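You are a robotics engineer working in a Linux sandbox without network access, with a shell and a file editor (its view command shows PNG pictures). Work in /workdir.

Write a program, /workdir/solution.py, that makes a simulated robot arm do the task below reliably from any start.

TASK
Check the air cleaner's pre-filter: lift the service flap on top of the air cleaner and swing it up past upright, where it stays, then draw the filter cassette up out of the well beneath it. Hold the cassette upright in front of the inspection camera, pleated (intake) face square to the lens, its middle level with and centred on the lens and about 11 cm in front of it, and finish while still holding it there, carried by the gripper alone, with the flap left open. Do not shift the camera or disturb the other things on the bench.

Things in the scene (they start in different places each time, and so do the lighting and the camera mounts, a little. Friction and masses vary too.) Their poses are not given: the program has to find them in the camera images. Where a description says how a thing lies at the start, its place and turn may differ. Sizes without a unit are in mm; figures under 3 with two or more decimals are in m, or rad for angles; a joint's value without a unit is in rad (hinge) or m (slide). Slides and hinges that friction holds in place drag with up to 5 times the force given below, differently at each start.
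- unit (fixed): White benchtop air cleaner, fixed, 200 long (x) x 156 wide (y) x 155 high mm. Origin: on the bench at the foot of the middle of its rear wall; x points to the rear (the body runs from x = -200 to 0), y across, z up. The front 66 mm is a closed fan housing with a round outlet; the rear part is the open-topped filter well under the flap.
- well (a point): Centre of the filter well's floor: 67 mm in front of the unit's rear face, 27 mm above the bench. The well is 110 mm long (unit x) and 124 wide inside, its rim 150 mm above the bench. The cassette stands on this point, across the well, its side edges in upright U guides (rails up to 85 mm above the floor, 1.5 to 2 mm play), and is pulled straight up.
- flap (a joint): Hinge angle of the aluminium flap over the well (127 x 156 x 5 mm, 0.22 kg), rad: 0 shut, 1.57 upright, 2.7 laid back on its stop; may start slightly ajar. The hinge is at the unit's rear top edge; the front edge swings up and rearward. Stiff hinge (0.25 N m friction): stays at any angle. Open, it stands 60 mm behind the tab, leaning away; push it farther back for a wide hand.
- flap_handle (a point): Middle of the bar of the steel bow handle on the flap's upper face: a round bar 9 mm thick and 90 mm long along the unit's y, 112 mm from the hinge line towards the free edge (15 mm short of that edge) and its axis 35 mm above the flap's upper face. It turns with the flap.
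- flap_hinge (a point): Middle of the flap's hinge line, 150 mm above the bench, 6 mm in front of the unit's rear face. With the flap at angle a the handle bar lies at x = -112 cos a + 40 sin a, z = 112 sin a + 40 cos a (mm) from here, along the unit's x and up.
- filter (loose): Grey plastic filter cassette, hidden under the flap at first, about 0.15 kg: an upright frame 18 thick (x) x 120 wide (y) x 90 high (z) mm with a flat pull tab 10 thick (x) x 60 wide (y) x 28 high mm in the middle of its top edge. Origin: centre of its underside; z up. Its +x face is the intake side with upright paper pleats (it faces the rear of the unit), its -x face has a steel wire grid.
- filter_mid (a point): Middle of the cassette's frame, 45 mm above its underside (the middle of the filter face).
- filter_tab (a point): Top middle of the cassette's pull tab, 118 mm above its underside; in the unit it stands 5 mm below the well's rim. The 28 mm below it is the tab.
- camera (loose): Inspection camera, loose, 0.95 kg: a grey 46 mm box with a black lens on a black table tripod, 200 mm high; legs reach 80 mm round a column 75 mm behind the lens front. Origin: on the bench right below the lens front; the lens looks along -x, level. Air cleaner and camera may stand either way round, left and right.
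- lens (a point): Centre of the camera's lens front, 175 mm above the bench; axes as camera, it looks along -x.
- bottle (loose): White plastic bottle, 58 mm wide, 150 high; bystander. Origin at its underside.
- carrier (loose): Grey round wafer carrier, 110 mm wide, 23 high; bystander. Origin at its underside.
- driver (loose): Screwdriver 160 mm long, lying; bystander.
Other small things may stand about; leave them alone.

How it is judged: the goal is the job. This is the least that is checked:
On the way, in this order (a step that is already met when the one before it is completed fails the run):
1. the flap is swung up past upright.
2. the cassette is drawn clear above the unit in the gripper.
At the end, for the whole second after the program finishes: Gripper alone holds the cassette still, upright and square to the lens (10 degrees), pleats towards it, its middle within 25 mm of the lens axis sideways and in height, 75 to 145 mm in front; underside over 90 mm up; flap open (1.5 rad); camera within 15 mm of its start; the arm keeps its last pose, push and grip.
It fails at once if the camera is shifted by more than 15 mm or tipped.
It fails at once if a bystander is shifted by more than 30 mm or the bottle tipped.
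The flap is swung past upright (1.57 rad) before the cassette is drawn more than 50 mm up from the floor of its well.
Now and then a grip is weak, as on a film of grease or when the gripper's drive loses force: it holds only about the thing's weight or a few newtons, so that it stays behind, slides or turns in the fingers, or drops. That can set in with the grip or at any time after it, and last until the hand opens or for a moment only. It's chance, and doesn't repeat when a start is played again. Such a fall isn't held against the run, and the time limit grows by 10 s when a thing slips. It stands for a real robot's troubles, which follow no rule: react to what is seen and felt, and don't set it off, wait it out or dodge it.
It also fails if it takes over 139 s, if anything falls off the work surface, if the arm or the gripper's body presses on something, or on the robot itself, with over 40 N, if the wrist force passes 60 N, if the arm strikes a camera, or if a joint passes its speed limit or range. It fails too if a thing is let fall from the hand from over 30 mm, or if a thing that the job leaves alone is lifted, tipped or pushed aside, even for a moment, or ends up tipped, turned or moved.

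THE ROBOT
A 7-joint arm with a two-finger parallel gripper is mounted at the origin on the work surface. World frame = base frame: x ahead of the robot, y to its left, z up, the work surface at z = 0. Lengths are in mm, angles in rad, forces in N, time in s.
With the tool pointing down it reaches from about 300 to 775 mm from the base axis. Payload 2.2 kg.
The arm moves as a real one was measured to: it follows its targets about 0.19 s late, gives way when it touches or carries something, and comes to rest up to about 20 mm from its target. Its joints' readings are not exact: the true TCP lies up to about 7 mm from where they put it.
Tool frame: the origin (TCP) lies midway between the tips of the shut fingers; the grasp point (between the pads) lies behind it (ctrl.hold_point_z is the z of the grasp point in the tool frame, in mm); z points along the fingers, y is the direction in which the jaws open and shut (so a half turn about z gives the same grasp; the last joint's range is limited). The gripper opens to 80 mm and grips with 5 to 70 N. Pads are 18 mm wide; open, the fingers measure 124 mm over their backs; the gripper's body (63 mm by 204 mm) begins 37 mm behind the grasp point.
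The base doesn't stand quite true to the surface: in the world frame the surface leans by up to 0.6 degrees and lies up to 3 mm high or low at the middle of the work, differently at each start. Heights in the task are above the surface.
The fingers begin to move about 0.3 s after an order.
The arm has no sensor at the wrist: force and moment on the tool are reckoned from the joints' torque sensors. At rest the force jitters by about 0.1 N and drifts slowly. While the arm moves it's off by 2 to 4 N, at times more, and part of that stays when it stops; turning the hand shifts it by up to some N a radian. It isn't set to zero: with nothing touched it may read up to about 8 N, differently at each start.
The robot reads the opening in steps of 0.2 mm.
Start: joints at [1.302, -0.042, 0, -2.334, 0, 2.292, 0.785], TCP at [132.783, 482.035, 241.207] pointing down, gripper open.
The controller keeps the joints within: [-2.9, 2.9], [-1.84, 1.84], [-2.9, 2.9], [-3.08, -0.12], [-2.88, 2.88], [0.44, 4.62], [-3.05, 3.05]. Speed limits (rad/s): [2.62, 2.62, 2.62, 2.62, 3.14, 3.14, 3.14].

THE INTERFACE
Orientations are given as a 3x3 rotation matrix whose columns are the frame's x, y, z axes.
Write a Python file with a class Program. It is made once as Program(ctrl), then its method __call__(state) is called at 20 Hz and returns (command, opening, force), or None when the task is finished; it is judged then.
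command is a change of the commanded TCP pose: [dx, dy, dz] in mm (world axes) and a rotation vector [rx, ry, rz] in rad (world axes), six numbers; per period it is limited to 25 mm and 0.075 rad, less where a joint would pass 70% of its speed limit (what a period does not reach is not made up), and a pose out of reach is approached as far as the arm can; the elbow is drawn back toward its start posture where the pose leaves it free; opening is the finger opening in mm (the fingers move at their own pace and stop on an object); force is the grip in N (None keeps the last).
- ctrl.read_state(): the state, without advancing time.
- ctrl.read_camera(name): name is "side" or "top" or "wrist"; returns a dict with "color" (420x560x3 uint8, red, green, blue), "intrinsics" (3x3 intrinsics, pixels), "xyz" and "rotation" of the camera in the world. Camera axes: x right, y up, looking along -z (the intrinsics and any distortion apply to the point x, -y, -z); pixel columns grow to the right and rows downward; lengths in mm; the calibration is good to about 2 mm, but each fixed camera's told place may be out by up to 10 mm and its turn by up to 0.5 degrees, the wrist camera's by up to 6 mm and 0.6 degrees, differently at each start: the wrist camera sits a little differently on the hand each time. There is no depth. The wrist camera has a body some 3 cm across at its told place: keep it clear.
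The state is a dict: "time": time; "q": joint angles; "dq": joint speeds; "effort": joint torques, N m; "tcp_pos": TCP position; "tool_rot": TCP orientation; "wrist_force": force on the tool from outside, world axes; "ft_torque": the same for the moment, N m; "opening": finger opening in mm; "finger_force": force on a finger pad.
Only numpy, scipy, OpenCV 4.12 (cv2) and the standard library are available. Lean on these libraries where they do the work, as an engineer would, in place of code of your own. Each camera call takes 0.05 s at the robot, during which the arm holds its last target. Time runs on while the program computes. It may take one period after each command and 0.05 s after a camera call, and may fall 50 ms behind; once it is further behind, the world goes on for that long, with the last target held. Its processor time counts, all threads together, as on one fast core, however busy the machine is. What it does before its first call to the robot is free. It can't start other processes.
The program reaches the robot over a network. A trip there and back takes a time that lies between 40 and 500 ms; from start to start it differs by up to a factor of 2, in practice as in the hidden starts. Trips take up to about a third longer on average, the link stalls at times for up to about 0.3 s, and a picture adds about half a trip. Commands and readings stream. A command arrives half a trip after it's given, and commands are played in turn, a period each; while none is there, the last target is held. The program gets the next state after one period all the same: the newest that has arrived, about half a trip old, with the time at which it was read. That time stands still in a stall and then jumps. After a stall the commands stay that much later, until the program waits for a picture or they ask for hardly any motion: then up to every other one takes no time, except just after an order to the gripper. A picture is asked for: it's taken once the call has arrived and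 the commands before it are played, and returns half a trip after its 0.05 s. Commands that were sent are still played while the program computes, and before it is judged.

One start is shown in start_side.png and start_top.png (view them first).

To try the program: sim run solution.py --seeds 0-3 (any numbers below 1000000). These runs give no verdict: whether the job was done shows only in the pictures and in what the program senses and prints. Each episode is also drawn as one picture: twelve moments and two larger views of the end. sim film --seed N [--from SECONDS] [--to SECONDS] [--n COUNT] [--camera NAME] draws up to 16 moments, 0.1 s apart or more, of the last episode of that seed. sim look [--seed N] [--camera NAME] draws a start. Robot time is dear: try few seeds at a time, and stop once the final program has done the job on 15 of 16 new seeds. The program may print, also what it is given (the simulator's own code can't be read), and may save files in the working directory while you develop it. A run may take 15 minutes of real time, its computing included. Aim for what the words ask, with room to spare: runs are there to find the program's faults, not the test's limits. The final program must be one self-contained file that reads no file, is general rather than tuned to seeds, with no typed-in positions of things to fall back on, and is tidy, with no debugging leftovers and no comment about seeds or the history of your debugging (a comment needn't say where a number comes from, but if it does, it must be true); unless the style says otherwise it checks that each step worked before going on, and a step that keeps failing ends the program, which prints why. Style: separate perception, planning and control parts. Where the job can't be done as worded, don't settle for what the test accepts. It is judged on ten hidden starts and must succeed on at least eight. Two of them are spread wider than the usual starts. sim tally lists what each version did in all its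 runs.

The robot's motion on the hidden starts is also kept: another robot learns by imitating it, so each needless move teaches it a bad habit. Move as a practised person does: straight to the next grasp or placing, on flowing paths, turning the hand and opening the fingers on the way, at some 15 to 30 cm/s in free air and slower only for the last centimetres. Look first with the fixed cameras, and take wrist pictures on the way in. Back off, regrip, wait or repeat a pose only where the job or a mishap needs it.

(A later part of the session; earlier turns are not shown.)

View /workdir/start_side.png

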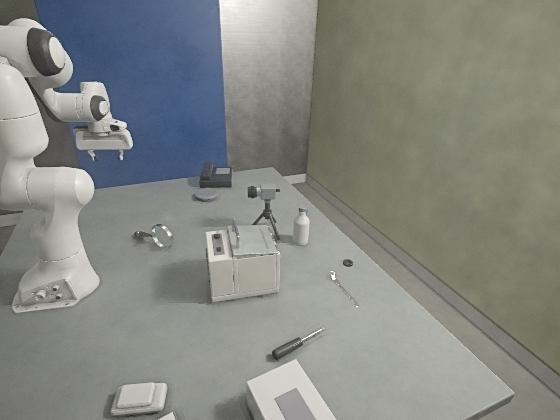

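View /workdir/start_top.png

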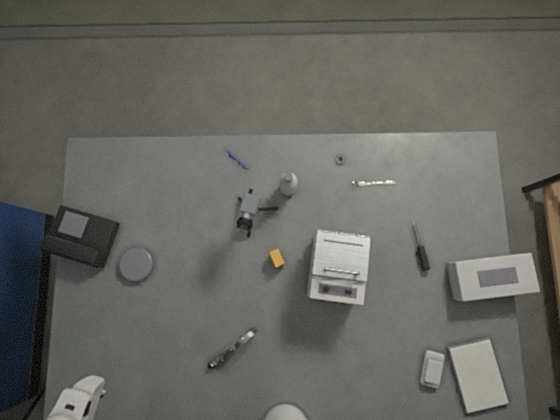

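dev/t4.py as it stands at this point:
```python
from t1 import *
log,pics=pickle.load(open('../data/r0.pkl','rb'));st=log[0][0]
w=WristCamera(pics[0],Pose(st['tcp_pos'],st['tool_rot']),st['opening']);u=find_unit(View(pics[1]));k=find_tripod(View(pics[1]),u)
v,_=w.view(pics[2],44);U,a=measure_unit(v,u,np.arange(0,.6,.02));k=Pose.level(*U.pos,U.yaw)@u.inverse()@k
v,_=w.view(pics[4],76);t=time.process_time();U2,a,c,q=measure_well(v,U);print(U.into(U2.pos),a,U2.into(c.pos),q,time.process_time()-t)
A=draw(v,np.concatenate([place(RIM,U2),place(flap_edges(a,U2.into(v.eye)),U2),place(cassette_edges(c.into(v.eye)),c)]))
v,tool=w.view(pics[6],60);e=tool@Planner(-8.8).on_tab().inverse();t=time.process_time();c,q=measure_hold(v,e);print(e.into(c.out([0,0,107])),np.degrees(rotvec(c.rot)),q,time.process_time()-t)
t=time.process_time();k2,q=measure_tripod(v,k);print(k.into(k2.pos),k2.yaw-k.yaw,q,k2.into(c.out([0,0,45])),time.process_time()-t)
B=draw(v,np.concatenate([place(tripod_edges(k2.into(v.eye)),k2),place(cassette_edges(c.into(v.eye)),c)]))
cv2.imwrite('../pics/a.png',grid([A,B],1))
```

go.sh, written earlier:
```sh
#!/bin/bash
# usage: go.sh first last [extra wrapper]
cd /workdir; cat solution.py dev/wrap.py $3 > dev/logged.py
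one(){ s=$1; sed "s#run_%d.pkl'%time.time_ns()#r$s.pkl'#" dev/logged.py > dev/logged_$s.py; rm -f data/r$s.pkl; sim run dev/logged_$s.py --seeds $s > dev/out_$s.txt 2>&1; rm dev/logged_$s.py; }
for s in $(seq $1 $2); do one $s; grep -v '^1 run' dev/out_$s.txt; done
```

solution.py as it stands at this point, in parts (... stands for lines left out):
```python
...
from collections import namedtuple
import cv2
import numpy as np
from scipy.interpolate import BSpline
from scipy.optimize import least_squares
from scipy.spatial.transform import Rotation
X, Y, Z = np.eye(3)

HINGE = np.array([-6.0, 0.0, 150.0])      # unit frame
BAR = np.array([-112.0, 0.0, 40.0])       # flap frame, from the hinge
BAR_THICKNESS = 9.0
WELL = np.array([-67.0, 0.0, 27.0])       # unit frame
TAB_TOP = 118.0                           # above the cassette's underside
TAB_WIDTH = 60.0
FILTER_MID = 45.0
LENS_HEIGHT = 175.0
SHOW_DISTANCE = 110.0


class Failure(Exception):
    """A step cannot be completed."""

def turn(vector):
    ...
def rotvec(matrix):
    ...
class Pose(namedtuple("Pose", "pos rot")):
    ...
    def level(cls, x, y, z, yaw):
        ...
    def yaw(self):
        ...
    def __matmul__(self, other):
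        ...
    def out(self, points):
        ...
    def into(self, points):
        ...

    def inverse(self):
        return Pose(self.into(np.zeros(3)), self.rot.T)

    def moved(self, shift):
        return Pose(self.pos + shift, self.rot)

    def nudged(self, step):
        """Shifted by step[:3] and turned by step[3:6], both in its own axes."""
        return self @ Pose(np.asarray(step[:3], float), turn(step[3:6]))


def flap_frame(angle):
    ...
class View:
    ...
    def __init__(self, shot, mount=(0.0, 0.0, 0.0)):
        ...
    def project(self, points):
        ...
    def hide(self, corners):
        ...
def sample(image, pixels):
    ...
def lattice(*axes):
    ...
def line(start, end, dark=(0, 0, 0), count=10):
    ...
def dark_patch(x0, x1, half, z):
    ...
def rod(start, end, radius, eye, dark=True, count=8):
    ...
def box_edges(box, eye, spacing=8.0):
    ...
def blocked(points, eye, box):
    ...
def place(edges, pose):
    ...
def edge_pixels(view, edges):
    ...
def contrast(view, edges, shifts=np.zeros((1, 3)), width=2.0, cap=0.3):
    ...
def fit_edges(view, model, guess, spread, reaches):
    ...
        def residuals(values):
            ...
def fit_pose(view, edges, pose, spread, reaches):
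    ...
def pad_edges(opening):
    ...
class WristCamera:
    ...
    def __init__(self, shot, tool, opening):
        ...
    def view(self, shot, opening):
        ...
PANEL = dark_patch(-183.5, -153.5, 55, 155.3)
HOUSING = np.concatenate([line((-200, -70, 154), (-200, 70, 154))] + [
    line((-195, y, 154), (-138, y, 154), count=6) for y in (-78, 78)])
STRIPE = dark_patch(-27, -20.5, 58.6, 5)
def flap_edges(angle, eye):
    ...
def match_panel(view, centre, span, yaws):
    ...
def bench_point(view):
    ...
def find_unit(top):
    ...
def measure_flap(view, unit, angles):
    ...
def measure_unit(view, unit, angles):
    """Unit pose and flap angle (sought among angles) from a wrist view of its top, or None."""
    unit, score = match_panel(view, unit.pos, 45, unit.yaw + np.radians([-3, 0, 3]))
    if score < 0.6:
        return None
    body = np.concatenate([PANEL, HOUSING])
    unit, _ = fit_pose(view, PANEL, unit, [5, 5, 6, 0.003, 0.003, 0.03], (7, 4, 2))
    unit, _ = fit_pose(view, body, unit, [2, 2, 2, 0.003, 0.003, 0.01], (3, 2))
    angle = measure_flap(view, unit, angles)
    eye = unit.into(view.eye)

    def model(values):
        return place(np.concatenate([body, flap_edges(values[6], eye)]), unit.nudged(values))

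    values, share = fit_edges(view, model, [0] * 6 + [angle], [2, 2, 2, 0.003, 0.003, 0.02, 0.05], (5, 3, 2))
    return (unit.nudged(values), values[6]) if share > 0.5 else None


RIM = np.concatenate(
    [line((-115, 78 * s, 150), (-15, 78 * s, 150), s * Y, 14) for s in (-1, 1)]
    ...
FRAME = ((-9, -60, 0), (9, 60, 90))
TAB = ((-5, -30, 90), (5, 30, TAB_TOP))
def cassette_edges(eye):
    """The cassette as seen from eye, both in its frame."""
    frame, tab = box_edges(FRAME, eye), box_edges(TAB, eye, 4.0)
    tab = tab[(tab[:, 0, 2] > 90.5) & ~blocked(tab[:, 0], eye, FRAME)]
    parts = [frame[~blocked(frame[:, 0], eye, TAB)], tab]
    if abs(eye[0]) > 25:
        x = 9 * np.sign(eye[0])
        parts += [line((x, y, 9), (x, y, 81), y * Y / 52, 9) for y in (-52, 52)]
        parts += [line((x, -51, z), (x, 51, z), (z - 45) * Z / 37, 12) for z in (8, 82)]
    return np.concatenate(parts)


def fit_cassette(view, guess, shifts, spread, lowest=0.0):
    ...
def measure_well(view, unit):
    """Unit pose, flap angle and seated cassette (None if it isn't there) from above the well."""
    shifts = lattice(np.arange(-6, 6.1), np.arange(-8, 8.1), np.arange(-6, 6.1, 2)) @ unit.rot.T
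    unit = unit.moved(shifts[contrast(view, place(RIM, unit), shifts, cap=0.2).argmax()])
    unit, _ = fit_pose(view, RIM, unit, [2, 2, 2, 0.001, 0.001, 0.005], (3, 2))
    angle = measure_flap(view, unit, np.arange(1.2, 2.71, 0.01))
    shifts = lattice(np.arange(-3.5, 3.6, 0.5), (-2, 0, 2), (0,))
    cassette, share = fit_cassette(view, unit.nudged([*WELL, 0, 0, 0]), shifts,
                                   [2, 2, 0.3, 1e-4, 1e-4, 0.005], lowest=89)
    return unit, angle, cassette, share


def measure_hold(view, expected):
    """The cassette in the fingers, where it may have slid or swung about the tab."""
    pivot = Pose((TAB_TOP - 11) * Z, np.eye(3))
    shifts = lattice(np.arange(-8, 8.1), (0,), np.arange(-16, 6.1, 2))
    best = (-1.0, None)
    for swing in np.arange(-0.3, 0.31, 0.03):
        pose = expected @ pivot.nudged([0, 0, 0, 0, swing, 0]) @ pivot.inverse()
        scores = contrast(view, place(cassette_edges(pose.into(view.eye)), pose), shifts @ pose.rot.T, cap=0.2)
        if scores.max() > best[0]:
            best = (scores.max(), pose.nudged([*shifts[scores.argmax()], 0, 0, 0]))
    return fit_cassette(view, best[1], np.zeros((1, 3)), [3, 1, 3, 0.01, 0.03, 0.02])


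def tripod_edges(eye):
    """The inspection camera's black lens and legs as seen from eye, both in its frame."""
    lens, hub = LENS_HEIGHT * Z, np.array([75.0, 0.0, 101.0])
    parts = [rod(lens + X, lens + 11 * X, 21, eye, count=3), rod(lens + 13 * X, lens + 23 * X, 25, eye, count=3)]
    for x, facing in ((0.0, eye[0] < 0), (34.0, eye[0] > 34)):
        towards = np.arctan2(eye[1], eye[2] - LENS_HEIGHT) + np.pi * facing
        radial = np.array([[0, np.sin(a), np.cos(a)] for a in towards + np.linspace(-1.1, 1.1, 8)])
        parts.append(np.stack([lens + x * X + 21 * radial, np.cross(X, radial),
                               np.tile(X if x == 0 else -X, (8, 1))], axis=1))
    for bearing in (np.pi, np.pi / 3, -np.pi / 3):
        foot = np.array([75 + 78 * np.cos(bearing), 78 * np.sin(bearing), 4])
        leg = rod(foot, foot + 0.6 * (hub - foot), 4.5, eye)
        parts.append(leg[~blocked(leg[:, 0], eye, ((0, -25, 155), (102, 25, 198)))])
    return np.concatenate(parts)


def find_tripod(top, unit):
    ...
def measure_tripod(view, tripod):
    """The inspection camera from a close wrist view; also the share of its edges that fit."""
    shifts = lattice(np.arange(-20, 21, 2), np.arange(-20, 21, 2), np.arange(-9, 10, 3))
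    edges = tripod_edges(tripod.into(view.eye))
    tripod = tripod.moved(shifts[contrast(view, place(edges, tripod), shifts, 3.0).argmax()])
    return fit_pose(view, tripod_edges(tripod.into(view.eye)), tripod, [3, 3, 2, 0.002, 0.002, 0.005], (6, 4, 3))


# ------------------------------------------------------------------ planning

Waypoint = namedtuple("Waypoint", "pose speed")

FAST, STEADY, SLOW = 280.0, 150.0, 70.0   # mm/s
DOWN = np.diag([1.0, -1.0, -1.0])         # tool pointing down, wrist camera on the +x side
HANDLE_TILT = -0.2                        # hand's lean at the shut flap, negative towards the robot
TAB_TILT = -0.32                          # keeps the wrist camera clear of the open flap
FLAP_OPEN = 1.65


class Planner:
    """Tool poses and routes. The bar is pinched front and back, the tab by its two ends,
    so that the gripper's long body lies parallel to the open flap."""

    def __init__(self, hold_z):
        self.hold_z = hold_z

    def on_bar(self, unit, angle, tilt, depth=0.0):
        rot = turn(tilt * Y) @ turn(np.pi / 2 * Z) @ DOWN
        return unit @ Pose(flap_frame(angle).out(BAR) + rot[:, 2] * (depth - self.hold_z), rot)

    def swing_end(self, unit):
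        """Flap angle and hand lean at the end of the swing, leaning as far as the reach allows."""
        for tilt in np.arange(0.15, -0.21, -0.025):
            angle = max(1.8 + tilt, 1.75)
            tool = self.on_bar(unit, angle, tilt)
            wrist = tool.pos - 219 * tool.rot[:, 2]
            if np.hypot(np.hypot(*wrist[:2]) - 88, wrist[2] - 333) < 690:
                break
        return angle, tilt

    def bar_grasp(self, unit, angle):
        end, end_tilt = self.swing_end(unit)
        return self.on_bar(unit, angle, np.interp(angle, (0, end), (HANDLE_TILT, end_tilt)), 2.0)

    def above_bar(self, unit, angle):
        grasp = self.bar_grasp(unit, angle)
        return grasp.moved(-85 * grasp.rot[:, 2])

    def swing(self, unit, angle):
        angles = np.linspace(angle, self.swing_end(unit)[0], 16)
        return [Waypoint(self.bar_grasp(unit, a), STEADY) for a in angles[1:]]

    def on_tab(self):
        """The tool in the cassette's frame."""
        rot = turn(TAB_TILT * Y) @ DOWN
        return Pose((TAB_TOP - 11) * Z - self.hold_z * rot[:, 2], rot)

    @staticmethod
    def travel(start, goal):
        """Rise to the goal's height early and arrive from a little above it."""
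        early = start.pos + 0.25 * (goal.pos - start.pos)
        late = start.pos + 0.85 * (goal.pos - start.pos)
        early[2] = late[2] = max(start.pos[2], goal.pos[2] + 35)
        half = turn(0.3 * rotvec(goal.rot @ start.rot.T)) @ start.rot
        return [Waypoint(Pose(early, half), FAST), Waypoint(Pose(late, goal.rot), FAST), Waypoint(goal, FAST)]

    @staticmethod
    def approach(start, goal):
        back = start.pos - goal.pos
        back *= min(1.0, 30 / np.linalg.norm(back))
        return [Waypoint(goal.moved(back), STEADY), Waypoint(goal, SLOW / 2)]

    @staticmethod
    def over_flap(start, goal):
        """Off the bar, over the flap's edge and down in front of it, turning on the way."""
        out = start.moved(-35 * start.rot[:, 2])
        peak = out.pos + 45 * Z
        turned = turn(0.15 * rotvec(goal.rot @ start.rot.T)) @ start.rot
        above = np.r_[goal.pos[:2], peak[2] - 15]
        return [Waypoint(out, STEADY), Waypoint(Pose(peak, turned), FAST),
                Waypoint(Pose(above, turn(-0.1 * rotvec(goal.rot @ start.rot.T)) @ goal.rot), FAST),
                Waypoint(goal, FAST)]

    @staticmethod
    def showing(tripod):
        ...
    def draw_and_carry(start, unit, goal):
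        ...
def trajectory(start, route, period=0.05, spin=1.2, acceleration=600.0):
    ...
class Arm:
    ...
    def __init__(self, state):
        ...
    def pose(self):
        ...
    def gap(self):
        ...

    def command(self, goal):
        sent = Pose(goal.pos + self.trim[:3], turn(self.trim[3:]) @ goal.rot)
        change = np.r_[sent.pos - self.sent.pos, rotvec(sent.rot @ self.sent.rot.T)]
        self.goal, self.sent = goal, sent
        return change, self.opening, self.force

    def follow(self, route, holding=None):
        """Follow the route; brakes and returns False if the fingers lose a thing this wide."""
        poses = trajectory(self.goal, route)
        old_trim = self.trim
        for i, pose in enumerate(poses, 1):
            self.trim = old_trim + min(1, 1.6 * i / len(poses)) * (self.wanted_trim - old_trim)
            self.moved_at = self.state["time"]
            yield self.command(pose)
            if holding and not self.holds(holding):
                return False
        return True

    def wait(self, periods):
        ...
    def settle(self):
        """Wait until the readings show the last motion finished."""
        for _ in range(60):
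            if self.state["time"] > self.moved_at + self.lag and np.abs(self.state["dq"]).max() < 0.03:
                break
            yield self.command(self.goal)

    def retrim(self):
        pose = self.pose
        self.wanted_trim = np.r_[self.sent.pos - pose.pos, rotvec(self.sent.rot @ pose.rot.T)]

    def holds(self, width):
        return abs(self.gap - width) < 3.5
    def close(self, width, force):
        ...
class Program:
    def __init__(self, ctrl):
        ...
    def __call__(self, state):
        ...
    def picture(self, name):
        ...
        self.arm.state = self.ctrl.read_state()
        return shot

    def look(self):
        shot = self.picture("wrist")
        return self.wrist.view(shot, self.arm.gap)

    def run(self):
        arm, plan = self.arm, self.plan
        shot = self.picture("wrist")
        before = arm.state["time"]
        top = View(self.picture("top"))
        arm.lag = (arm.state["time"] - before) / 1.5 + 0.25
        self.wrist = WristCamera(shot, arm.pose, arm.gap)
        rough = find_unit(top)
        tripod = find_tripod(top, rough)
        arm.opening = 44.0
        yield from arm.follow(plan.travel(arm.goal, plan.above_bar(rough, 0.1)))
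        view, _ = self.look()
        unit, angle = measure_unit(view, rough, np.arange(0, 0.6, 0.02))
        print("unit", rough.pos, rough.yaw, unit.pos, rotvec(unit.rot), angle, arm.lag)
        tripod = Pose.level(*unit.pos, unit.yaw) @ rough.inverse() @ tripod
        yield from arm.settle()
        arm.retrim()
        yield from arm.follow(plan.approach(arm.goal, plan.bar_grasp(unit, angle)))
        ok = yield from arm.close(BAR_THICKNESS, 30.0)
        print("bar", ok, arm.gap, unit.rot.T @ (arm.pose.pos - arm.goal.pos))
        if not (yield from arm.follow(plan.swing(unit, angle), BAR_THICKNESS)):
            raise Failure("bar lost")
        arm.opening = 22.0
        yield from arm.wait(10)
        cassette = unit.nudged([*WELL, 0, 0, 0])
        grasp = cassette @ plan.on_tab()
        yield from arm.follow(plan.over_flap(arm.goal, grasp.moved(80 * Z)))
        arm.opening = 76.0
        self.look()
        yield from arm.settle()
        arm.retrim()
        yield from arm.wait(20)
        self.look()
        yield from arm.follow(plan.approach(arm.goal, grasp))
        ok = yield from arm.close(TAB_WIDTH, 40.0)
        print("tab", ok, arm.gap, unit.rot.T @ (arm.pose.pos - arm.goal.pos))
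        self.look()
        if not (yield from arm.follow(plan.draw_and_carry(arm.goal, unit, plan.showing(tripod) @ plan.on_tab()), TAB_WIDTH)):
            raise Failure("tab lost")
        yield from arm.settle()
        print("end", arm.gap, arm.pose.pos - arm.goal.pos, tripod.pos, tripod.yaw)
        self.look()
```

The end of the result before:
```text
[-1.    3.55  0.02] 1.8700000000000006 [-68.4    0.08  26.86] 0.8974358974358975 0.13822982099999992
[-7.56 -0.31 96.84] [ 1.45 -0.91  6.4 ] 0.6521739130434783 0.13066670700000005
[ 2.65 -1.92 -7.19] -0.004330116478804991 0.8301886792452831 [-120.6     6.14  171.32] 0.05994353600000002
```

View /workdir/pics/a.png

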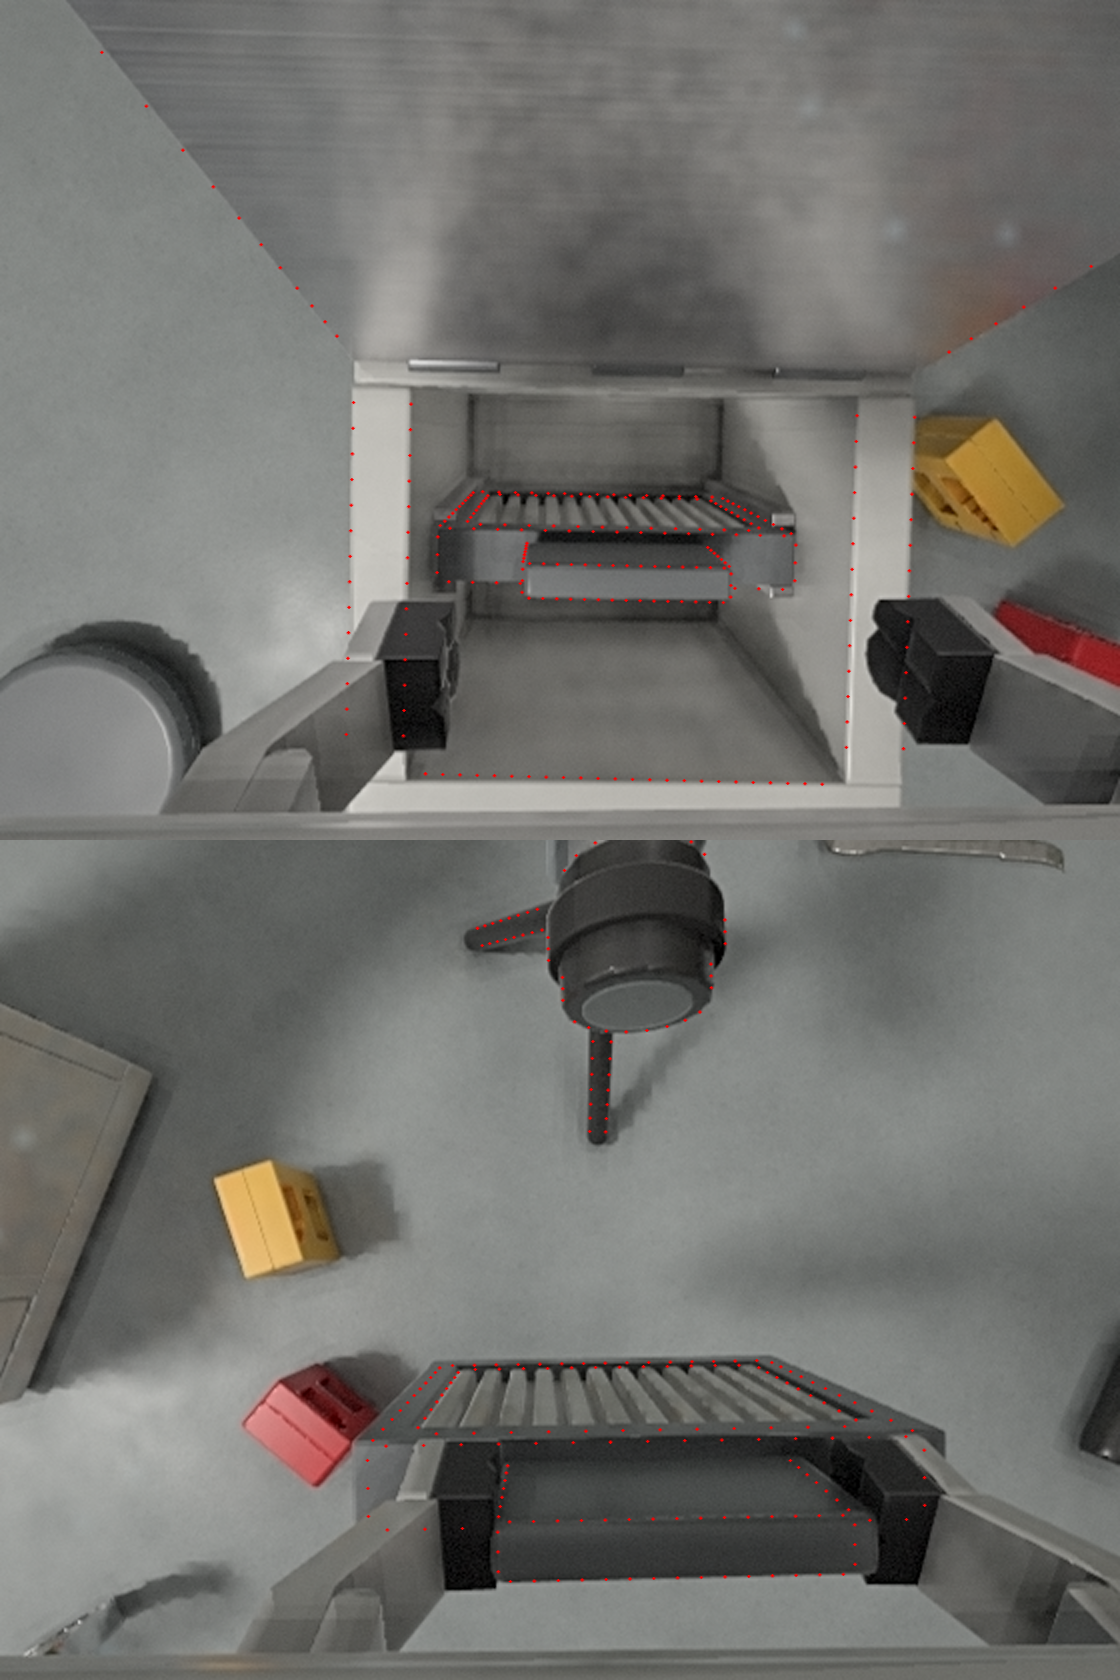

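```bash
cd /workdir/dev; cat >> t4.py <<'E'
def M(x):
    P=e.nudged(x[:6]);E=cassette_edges(e.into(v.eye))[:-42]
    W=[line((9,y,12),(9,y,78),y*Y/52,9) for y in(-x[6],x[6])]+[line((9,-48,z),(9,48,z),(z-45)*Z/37,12) for z in(x[7],x[8])]
    return place(np.concatenate([E]+W),P)
x,q=fit_edges(v,M,[0,0,0,0,0,0,52,8,82],[3,2,3,.01,.03,.02,2,2,2],(6,4,3,2));print(x,q)
v.color=(255*(v.color/255.)**.7).astype('u1')
cv2.imwrite('../pics/a.png',grid([draw(v,place(cassette_edges(e.into(v.eye)),e),5)[1200:1950,800:2500],draw(v,M(x),5)[1200:1950,800:2500]],1))
E
python3 t4.py
```

View /workdir/pics/a.png

```text
[-1.    3.55  0.02] 1.8700000000000006 [-68.4    0.08  26.86] 0.8974358974358975 0.1410488019999998
[-7.56 -0.31 96.84] [ 1.45 -0.91  6.4 ] 0.6521739130434783 0.13871379600000022
[ 2.65 -1.92 -7.19] -0.004330116478804991 0.8301886792452831 [-120.6     6.14  171.32] 0.06214861400000027
[-4.62  2.68 -0.98  0.01  0.02  0.02 48.23 10.78 79.32] 0.8813559322033898
```

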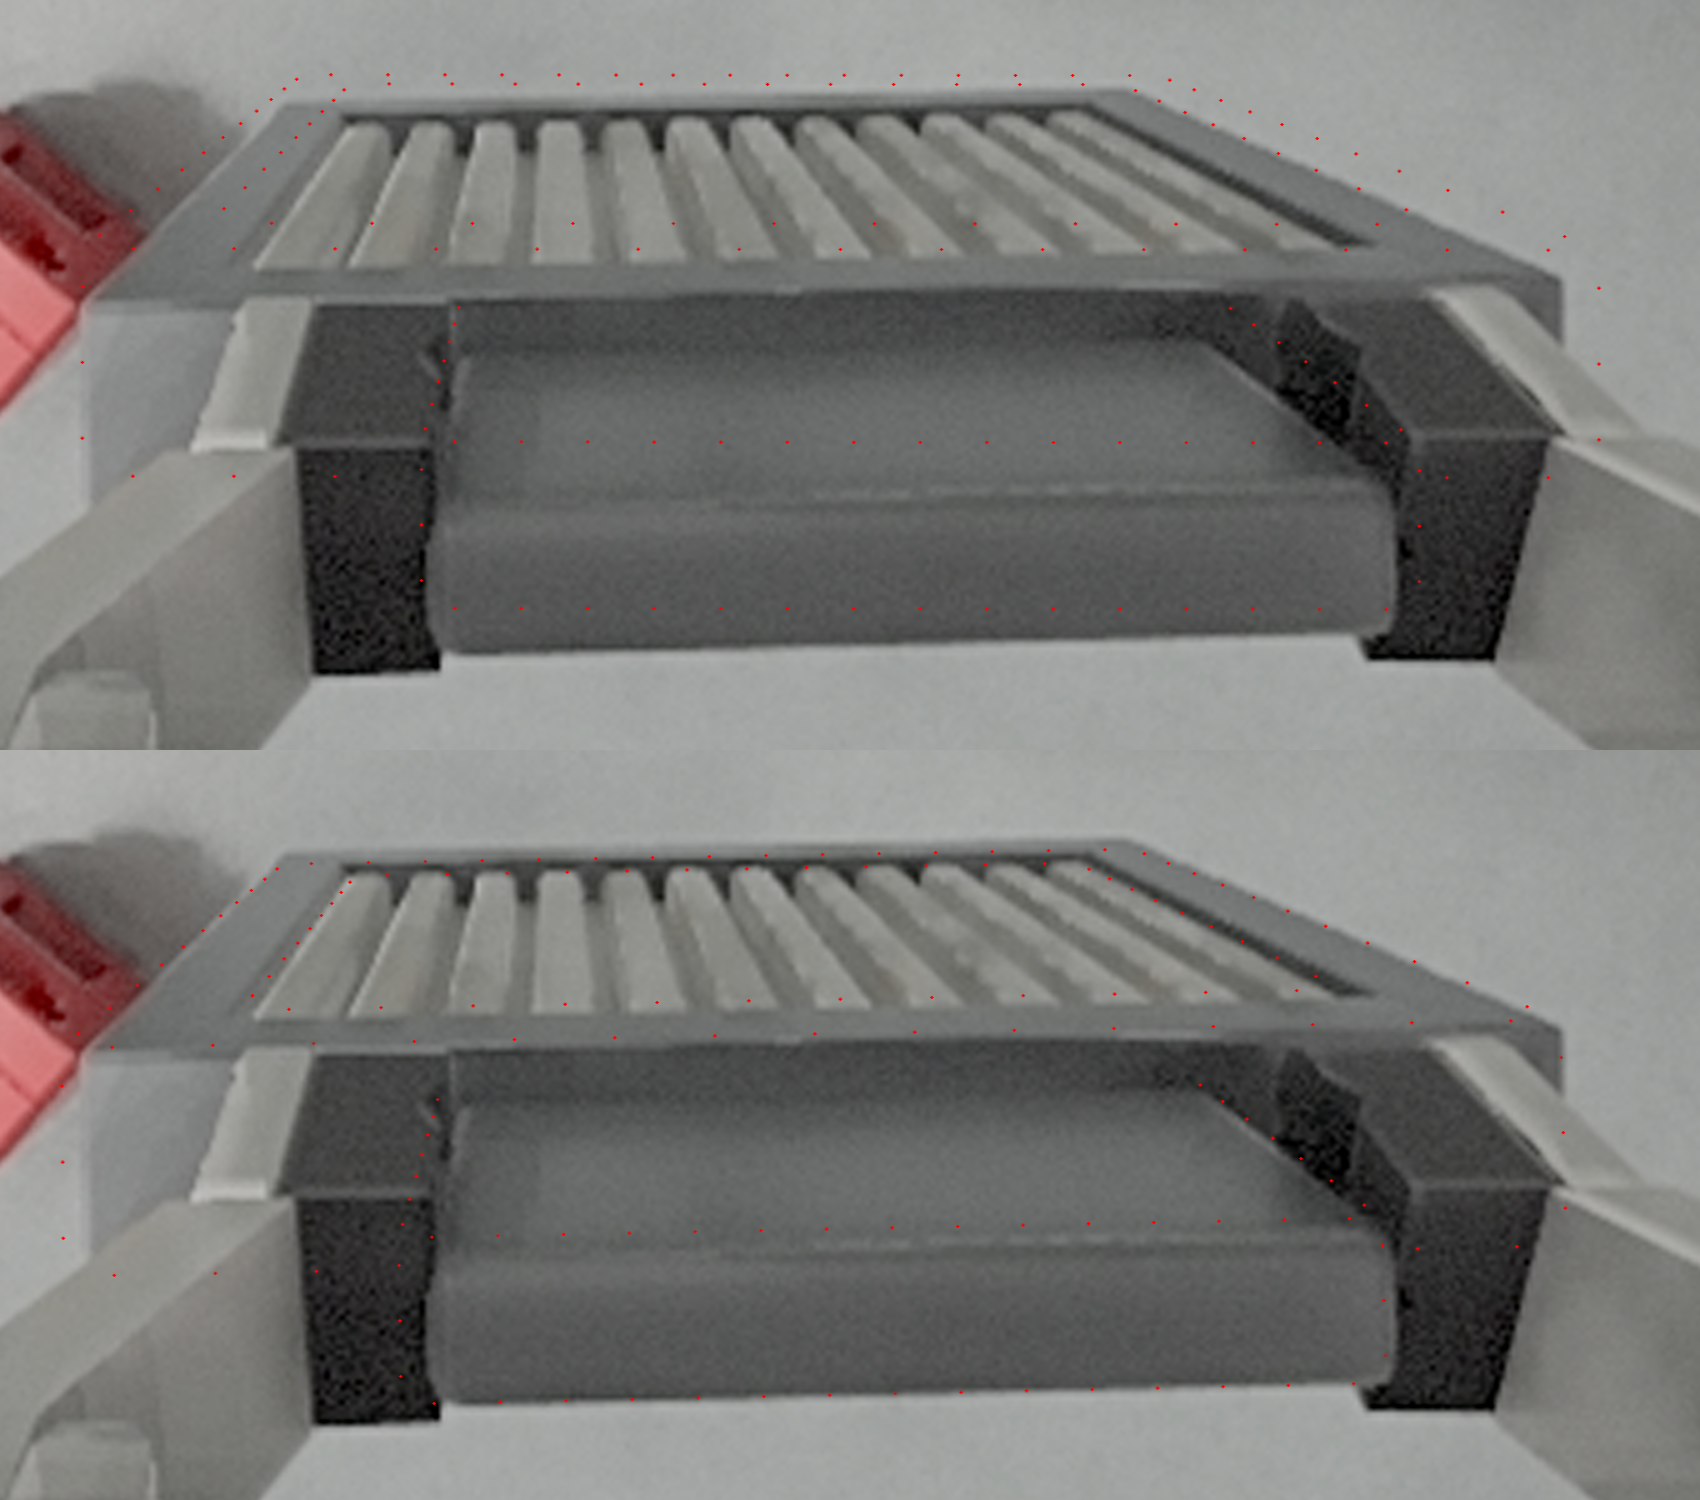

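```bash
cd /workdir; python3 - <<'E'
s=open('solution.py').read()
def rep(a,b):
    global s
    assert a in s,a
    s=s.replace(a,b)
rep('''        parts += [line((x, y, 9), (x, y, 81), y * Y / 52, 9) for y in (-52, 52)]
        parts += [line((x, -51, z), (x, 51, z), (z - 45) * Z / 37, 12) for z in (8, 82)]
''','''        parts += [line((x, y, 10), (x, y, 80), count=8) for y in (-50, 50)]
        parts += [line((x, -50, z), (x, 50, z)) for z in (10, 80)]
''')
rep("RIM, unit, [2, 2, 2, 0.001, 0.001, 0.005], (3, 2)","RIM, unit, [2, 2, 2, 0.002, 0.002, 0.015], (4, 3, 2)")
a=s.index('def measure_hold');b=s.index('def tripod_edges')
s=s[:a]+'''def measure_hold(view, expected):
    """The cassette in the fingers, where it may have slid or swung about the tab; and the share that fits."""
    pinch = Pose(PINCH_HEIGHT * Z, np.eye(3))
    shifts = lattice(np.arange(-7, 7.1, 0.7), (0,), np.arange(-14, 6.1, 2))
    best = (-1.0, None, None)
    for swing, yaw in lattice(np.arange(-0.3, 0.31, 0.025), (-0.025, 0, 0.025)):
        pose = expected @ pinch.nudged([0, 0, 0, 0, swing, yaw])
        edges = place(cassette_edges((pose @ pinch.inverse()).into(view.eye)), pinch.inverse())
        scores = contrast(view, place(edges, pose), shifts @ pose.rot.T, 1.5, 0.15)
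        if scores.max() > best[0]:
            best = (scores.max(), pose.nudged([*shifts[scores.argmax()], 0, 0, 0]), edges)
    pose, share = fit_pose(view, best[2], best[1], [2, 0.2, 2, 0.002, 0.02, 0.02], (3, 2))
    return pose @ pinch.inverse(), share


'''+s[b:]
rep("TAB_WIDTH = 60.0\n","TAB_WIDTH = 60.0\nPINCH_HEIGHT = 107.0                      # where the pads take the tab\n")
rep("(TAB_TOP - 11) * Z - self","PINCH_HEIGHT * Z - self")
rep('''    unit, score = match_panel(view, unit.pos, 45, unit.yaw + np.radians([-3, 0, 3]))
    if score < 0.6:''','''    unit, score = match_panel(view, unit.pos, 45, unit.yaw + np.radians([-3, 0, 3]))
    if score < 0.5:''')
rep('''        grasp = self.bar_grasp(unit, angle)
        return grasp.moved(-85 * grasp.rot[:, 2])
''','''        """On the way in to the bar, where the fingers don't hide the unit from the wrist camera."""
        return self.bar_grasp(unit, angle).nudged([-15, 0, -100, 0, 0, 0])

    def overview(self, unit):
        """Clear of the flap at any angle, with all of it in view."""
        return Pose(unit.out((-110, -15, 325)), self.on_bar(unit, 0.0, 0.0).rot)
''')
rep('''    @staticmethod
    def travel(''','''    def above_tab(self, cassette):
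        return (cassette @ self.on_tab()).nudged([0, 0, -75, 0, 0, 0])

    @staticmethod
    def travel(''')
rep('''    @staticmethod
    def approach(start, goal):
        back = start.pos - goal.pos
        back *= min(1.0, 30 / np.linalg.norm(back))
        return [Waypoint(goal.moved(back), STEADY), Waypoint(goal, SLOW / 2)]
''','''    @staticmethod
    def withdraw(start, goal):
        """Back along the fingers and up before crossing to the goal."""
        out = start.moved(-30 * start.rot[:, 2])
        lifted = out.moved(max(goal.pos[2] - out.pos[2], 10) * Z)
        return [Waypoint(out, STEADY), Waypoint(lifted, FAST), Waypoint(goal, FAST)]

    @staticmethod
    def approach(goal):
        """The last stretch runs along the fingers."""
        return [Waypoint(goal.moved(-55 * goal.rot[:, 2]), FAST),
                Waypoint(goal.moved(-20 * goal.rot[:, 2]), SLOW + 30), Waypoint(goal, SLOW - 30)]
''')
a=s.index('    def follow(');b=s.index('    def retrim')
s=s[:a]+'''    def follow(self, route, keep=None, widen=None):
        """Follow the route, or brake and return False once keep() fails.

        widen is an opening to order when a third of the time has passed.
        """
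        poses = trajectory(self.goal, route)
        old_trim, place, pace, good = self.trim, -1.0, 1.0, True
        while place < len(poses) - 1 and pace > 0:
            place = min(place + pace, len(poses) - 1)
            progress = (place + 1) / len(poses)
            self.trim = old_trim + min(1, 1.6 * progress) * (self.wanted_trim - old_trim)
            if widen and good and progress > 0.33:
                self.opening = widen
            here, ahead = poses[int(place)], poses[int(np.ceil(place))]
            self.moved_at = self.state["time"]
            yield self.command(here.towards(ahead, place % 1))
            good = good and (keep is None or keep())
            pace -= 0 if good else 0.25
        return good

    def wait(self, periods, keep=None):
        for _ in range(periods):
            yield self.command(self.goal)
            if keep and not keep():
                return False
        return True

    def settle(self):
        """Wait until the readings show the last motion finished."""
        for _ in range(50):
            before, then = self.pose.pos, self.state["time"]
            yield self.command(self.goal)
            now = self.state["time"]
            if now > max(then, self.moved_at + self.lag) and np.linalg.norm(self.pose.pos - before) < 10 * (now - then):
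                break

'''+s[b:]
rep('''    def nudged(self, step):''','''    def towards(self, other, share):
        return Pose(self.pos + share * (other.pos - self.pos),
                    turn(share * rotvec(other.rot @ self.rot.T)) @ self.rot)

    def nudged(self, step):''')
a=s.index('    def run(self)')
s=s[:a]+'''    def run(self):
        self.survey()
        yield from self.open_flap()
        for _ in range(TRIES):
            if (yield from self.draw_cassette()) and (yield from self.show_cassette()):
                print("Done: the cassette is held in front of the lens.")
                return
            print("The cassette is not in the fingers.")
            yield from self.find_cassette_again()
        raise Failure("the cassette keeps slipping from the fingers")

    def survey(self):
        """Calibrate the wrist camera and find the unit and the inspection camera from above."""
        arm = self.arm
        shot = self.picture("wrist")
        before = arm.state["time"]
        top = View(self.picture("top"))
        arm.lag = (arm.state["time"] - before) / 1.5 + 0.25
        self.wrist = WristCamera(shot, arm.pose, arm.gap)
        self.unit = find_unit(top)
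        self.tripod_from_unit = self.unit.inverse() @ find_tripod(top, self.unit)

    def open_flap(self):
        """Ends above the well, with the flap seen to be open."""
        arm, plan = self.arm, self.plan
        route, angles = plan.travel(arm.goal, plan.above_bar(self.unit, 0.1)), np.arange(0, 0.6, 0.01)
        for _ in range(TRIES):
            yield from arm.follow(route, widen=80.0)
            found = measure_unit(self.look()[0], self.unit, angles)
            if found is None:
                print("The air cleaner is not made out in the wrist view.")
            else:
                self.unit, angle = found
                print("unit", self.unit.pos, rotvec(self.unit.rot), angle, arm.lag) #DBG
                if angle > FLAP_OPEN:
                    yield from arm.follow(plan.approach(plan.above_tab(self.seat))[-1:], widen=TAB_OPENING)
                if angle > FLAP_OPEN or (yield from self.swing_flap(angle)):
                    if self.inspect_well() > FLAP_OPEN:
                        return
                print("The flap is not open yet.")
            route, angles = plan.withdraw(arm.goal, plan.overview(self.unit)), np.arange(0, 2.2, 0.01)
        raise Failure("the flap could not be opened")

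    def swing_flap(self, angle):
        arm, plan = self.arm, self.plan
        yield from arm.settle()
        arm.retrim()
        arm.opening = np.interp(angle, (0.5, 1.0), (44.0, 26.0))
        yield from arm.follow(plan.approach(plan.bar_grasp(self.unit, angle)))
        ok = yield from arm.close(BAR_THICKNESS, 30.0)
        print("bar", ok, arm.gap, self.unit.rot.T @ (arm.pose.pos - arm.goal.pos)) #DBG
        swung = ok and (yield from arm.follow(plan.swing(self.unit, angle), lambda: arm.holds(BAR_THICKNESS)))
        arm.opening = 22.0

        def not_empty():    # the readings of the swing's end are still coming in
            return arm.gap > BAR_THICKNESS - 3.5

        swung = (yield from arm.wait(9, not_empty)) and swung
        route = plan.over_flap(arm.goal, plan.above_tab(self.seat))
        return swung and (yield from arm.follow(route, not_empty, widen=TAB_OPENING))

    @property
    def seat(self):
        return self.unit @ Pose(WELL, np.eye(3))

    def inspect_well(self):
        self.unit, angle, self.cassette, share = measure_well(self.look()[0], self.unit)
        print("well", self.unit.pos, angle, self.unit.into(self.cassette.pos), share) #DBG
        return angle

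    def draw_cassette(self):
        arm, plan = self.arm, self.plan
        yield from arm.settle()
        arm.retrim()
        yield from arm.follow(plan.approach(self.cassette @ plan.on_tab()))
        ok = yield from arm.close(TAB_WIDTH, 40.0)
        print("tab", ok, arm.gap, self.unit.rot.T @ (arm.pose.pos - arm.goal.pos)) #DBG
        if not ok:
            return False
        self.tripod = Pose.level(*self.unit.pos, self.unit.yaw) @ self.tripod_from_unit
        route = plan.draw_and_carry(arm.goal, self.unit, plan.showing(self.tripod) @ plan.on_tab())
        return (yield from arm.follow(route, lambda: arm.holds(TAB_WIDTH)))

    def show_cassette(self):
        arm, plan = self.arm, self.plan
        view, tool = self.look()
        yield from arm.settle()
        if not arm.holds(TAB_WIDTH):
            return False
        tripod, q = measure_tripod(view, self.tripod)
        c, q2 = measure_hold(view, tool @ plan.on_tab().inverse())
        c = arm.pose @ tool.inverse() @ c
        print("end", arm.gap, arm.state["finger_force"], self.tripod.into(tripod.pos), q, "hold", (arm.pose @ plan.on_tab().inverse()).into(c.out(PINCH_HEIGHT * Z)), q2, "mid", tripod.into(c.out(45 * Z)), np.degrees(rotvec(tripod.rot.T @ c.rot))) #DBG
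        return True

    def find_cassette_again(self):
        arm, plan = self.arm, self.plan
        self.look(); self.picture("top"); self.picture("side")
        arm.opening = TAB_OPENING
        yield from arm.wait(9)
        yield from arm.follow(plan.withdraw(arm.goal, plan.above_tab(self.seat)))
        self.inspect_well()
'''
rep("FLAP_OPEN = 1.65\n","FLAP_OPEN = 1.65\nTAB_OPENING = 76.0\nTRIES = 4\n")
open('solution.py','w').write(s)
E
cd dev; python3 - <<'E'
exec(open('t4.py').read().split('def M')[0])
E
./go.sh 1 8
```

```text
[-1.    3.62  0.08] 1.8800000000000006 [-68.31   0.14  26.84] 0.8589743589743589 0.15573892299999992
[ -3.76   0.12 104.76] [ 0.58 -0.29  5.82] 0.7876106194690266 0.4417529609999997
[ 2.65 -1.92 -7.19] -0.004330116478804991 0.8301886792452831 [-117.53    5.55  179.22] 0.09648147199999979
seed 1: stopped at 12.24 s: the force at the wrist passed 60 N (12.24 s, 0.37 s of it while the program computed)
  peaks (forces smoothed over 0.04 s; joint_speed as a share of its limit): {'wrist_N': 60.5, 'joint_speed': 0.42}
  printed:
    unit [ 604.34 -214.35    4.55] [-0.    0.    0.27] 0.037287807137713375 0.7888666666666667
    bar True 7.904 [ 4.62 -1.19 -0.89]
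    The flap is not open yet.
seed 1 drawn, picture: /workdir/pics/film_29_1.png
seed 2: ran (19.97 s, 0.57 s of it while the program computed)
  peaks (forces smoothed over 0.04 s; joint_speed as a share of its limit): {'wrist_N': 15.5, 'joint_speed': 0.62}
  printed:
    unit [604.92 180.9    5.04] [ 0.   -0.   -0.26] 0.06625952103067051 0.7444666666666666
    bar True 8.398 [-4.05  2.7  -1.24]
    well [601.67 185.49   3.97] 1.8500000000000005 [-67.4   -0.43  26.96] 0.6794871794871795
    tab True 59.773999999999994 [-3.48 -0.85  2.89]
    end 59.773999999999994 39.925119280815125 [ 8.34 -4.12 -9.2 ] 0.5576923076923077 hold [-0.69  0.14 99.86] 0.9586776859504132 mid [-124.37    5.5   171.86] [ 0.46 -0.32 -1.03]
    Done: the cassette is held in front of the lens.
seed 2 drawn, picture: /workdir/pics/film_30_2.png
seed 3: ran (20.78 s, 0.61 s of it while the program computed)
  peaks (forces smoothed over 0.04 s; joint_speed as a share of its limit): {'wrist_N': 10.6, 'joint_speed': 0.39}
  printed:
    unit [ 588.9  -214.44   -2.15] [-0.   -0.    0.04] 0.0650284515906368 0.6556
    bar True 8.398 [-0.24 -0.58 -0.11]
    well [ 588.88 -209.4    -1.39] 1.9300000000000006 [-66.25  -0.47  27.04] 0.6395348837209303
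    tab True 59.526999999999994 [-3.73  3.24  0.99]
    end 59.526999999999994 39.91274186659922 [-1.59  7.63  8.3 ] 0.7272727272727273 hold [-0.51  0.04 95.26] 0.7479674796747967 mid [-113.16  -11.26  151.25] [-0.16 -0.65  0.84]
    Done: the cassette is held in front of the lens.
seed 3 drawn, picture: /workdir/pics/film_31_3.png
seed 4: ran (30.07 s, 0.73 s of it while the program computed)
  peaks (forces smoothed over 0.04 s; joint_speed as a share of its limit): {'wrist_N': 10.41, 'joint_speed': 0.59}
  printed:
    unit [644.94 200.1    7.65] [-0.   -0.   -0.25] 0.08828437216305456 0.7999999999999999
    bar True 8.398 [-2.58  1.46 -0.77]
    well [646.39 203.01   6.93] 1.8700000000000006 [-65.25   2.26  26.94] 0.5581395348837209
    tab True 59.773999999999994 [-5.16 -2.67  0.98]
    The cassette is not in the fingers.
    well [641.52 204.86   7.16] 1.9700000000000006 [-64.04   1.39  27.02] 0.6627906976744186
    tab True 59.526999999999994 [-5.02 -3.49  2.5 ]
    end 59.526999999999994 39.994985461235046 [10.96 -7.32 -7.15] 0.7547169811320755 hold [  2.2    0.09 102.35] 0.9576271186440678 mid [-121.2     7.72  177.38] [ 0.82  0.5  -0.87]
    Done: the cassette is held in front of the lens.
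seed 4 drawn, picture: /workdir/pics/film_32_4.png
seed 5: ran (21.47 s, 0.65 s of it while the program computed)
  peaks (forces smoothed over 0.04 s; joint_speed as a share of its limit): {'wrist_N': 14.57, 'joint_speed': 0.43}
  printed:
    unit [ 588.85 -219.34    0.7 ] [-0.   -0.   -0.14] 0.11229809998470153 0.7222
    bar True 8.398 [-1.85 -0.25  0.01]
    well [ 588.47 -214.06    1.13] 1.9100000000000006 [-67.28  -0.28  26.82] 0.7558139534883721
    tab True 59.526999999999994 [-4.41  2.95  0.62]
    end 59.526999999999994 39.95647556743279 [-12.69   7.89  10.19] 0.6818181818181818 hold [ 1.46  0.17 98.07] 0.7815126050420168 mid [-99.26 -11.66 152.4 ] [-0.33 -0.53  0.53]
    Done: the cassette is held in front of the lens.
seed 5 drawn, picture: /workdir/pics/film_33_5.png
seed 6: ran (19.42 s, 0.62 s of it while the program computed)
  peaks (forces smoothed over 0.04 s; joint_speed as a share of its limit): {'wrist_N': 13.43, 'joint_speed': 0.58}
  printed:
    unit [620.92 185.13   6.96] [-0.   -0.   -0.08] 0.11405797390014652 0.5888666666666666
    bar True 8.398 [-2.77  1.04 -0.01]
    well [617.49 190.19   6.22] 1.9700000000000006 [-66.22   1.2   27.  ] 0.782051282051282
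    tab True 59.526999999999994 [-4.72 -2.35  1.13]
    end 59.526999999999994 39.98662769794464 [ 3.44 -6.25 -7.46] 0.8545454545454545 hold [  2.31   0.1  103.35] 0.8135593220338984 mid [-112.09    9.26  176.14] [ 0.25  0.43 -0.98]
    Done: the cassette is held in front of the lens.
seed 6 drawn, picture: /workdir/pics/film_34_6.png
seed 7: ran (22.1 s, 0.62 s of it while the program computed)
  peaks (forces smoothed over 0.04 s; joint_speed as a share of its limit): {'wrist_N': 15.81, 'joint_speed': 0.43}
  printed:
    unit [ 603.64 -179.61    3.14] [-0.   -0.   -0.17] 0.04435849294961079 0.7222
    bar True 8.398 [-2.09 -0.25 -0.12]
    well [ 602.61 -173.77    2.87] 1.8800000000000006 [-67.75  -0.21  26.72] 0.961038961038961
    tab True 59.773999999999994 [-4.62  3.3   0.72]
    end 59.526999999999994 39.99928057193756 [ 7.74  5.04 -1.87] 0.5434782608695652 hold [-0.5  -0.16 91.16] 0.6587301587301587 mid [-120.2    -4.8   157.54] [0.13 1.23 1.07]
    Done: the cassette is held in front of the lens.
seed 7 drawn, picture: /workdir/pics/film_35_7.png
seed 8: ran (29.53 s, 0.68 s of it while the program computed)
  peaks (forces smoothed over 0.04 s; joint_speed as a share of its limit): {'wrist_N': 16.71, 'joint_speed': 0.5}
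  printed:
    unit [610.23 236.73   4.62] [-0.   -0.    0.16] 0.011537713353887601 0.7610666666666667
    bar True 8.398 [-3.53  0.99 -0.71]
    well [605.76 240.38   3.82] 1.8900000000000006 [-66.91  -1.15  26.92] 0.6753246753246753
    tab True 59.526999999999994 [-5.33  1.36  2.39]
    The cassette is not in the fingers.
    well [605.69 240.83   3.79] 1.9000000000000006 [-67.21  -2.47  26.94] 0.8255813953488372
    tab True 59.526999999999994 [-5.48  2.32  3.33]
    end 59.526999999999994 39.9806410074234 [13.85 -7.72 -9.57] 0.8113207547169812 hold [  3.48  -0.05 100.02] 0.8360655737704918 mid [-125.09   11.32  175.46] [ 1.01  0.37 -1.61]
    Done: the cassette is held in front of the lens.
seed 8 drawn, picture: /workdir/pics/film_36_8.png
```

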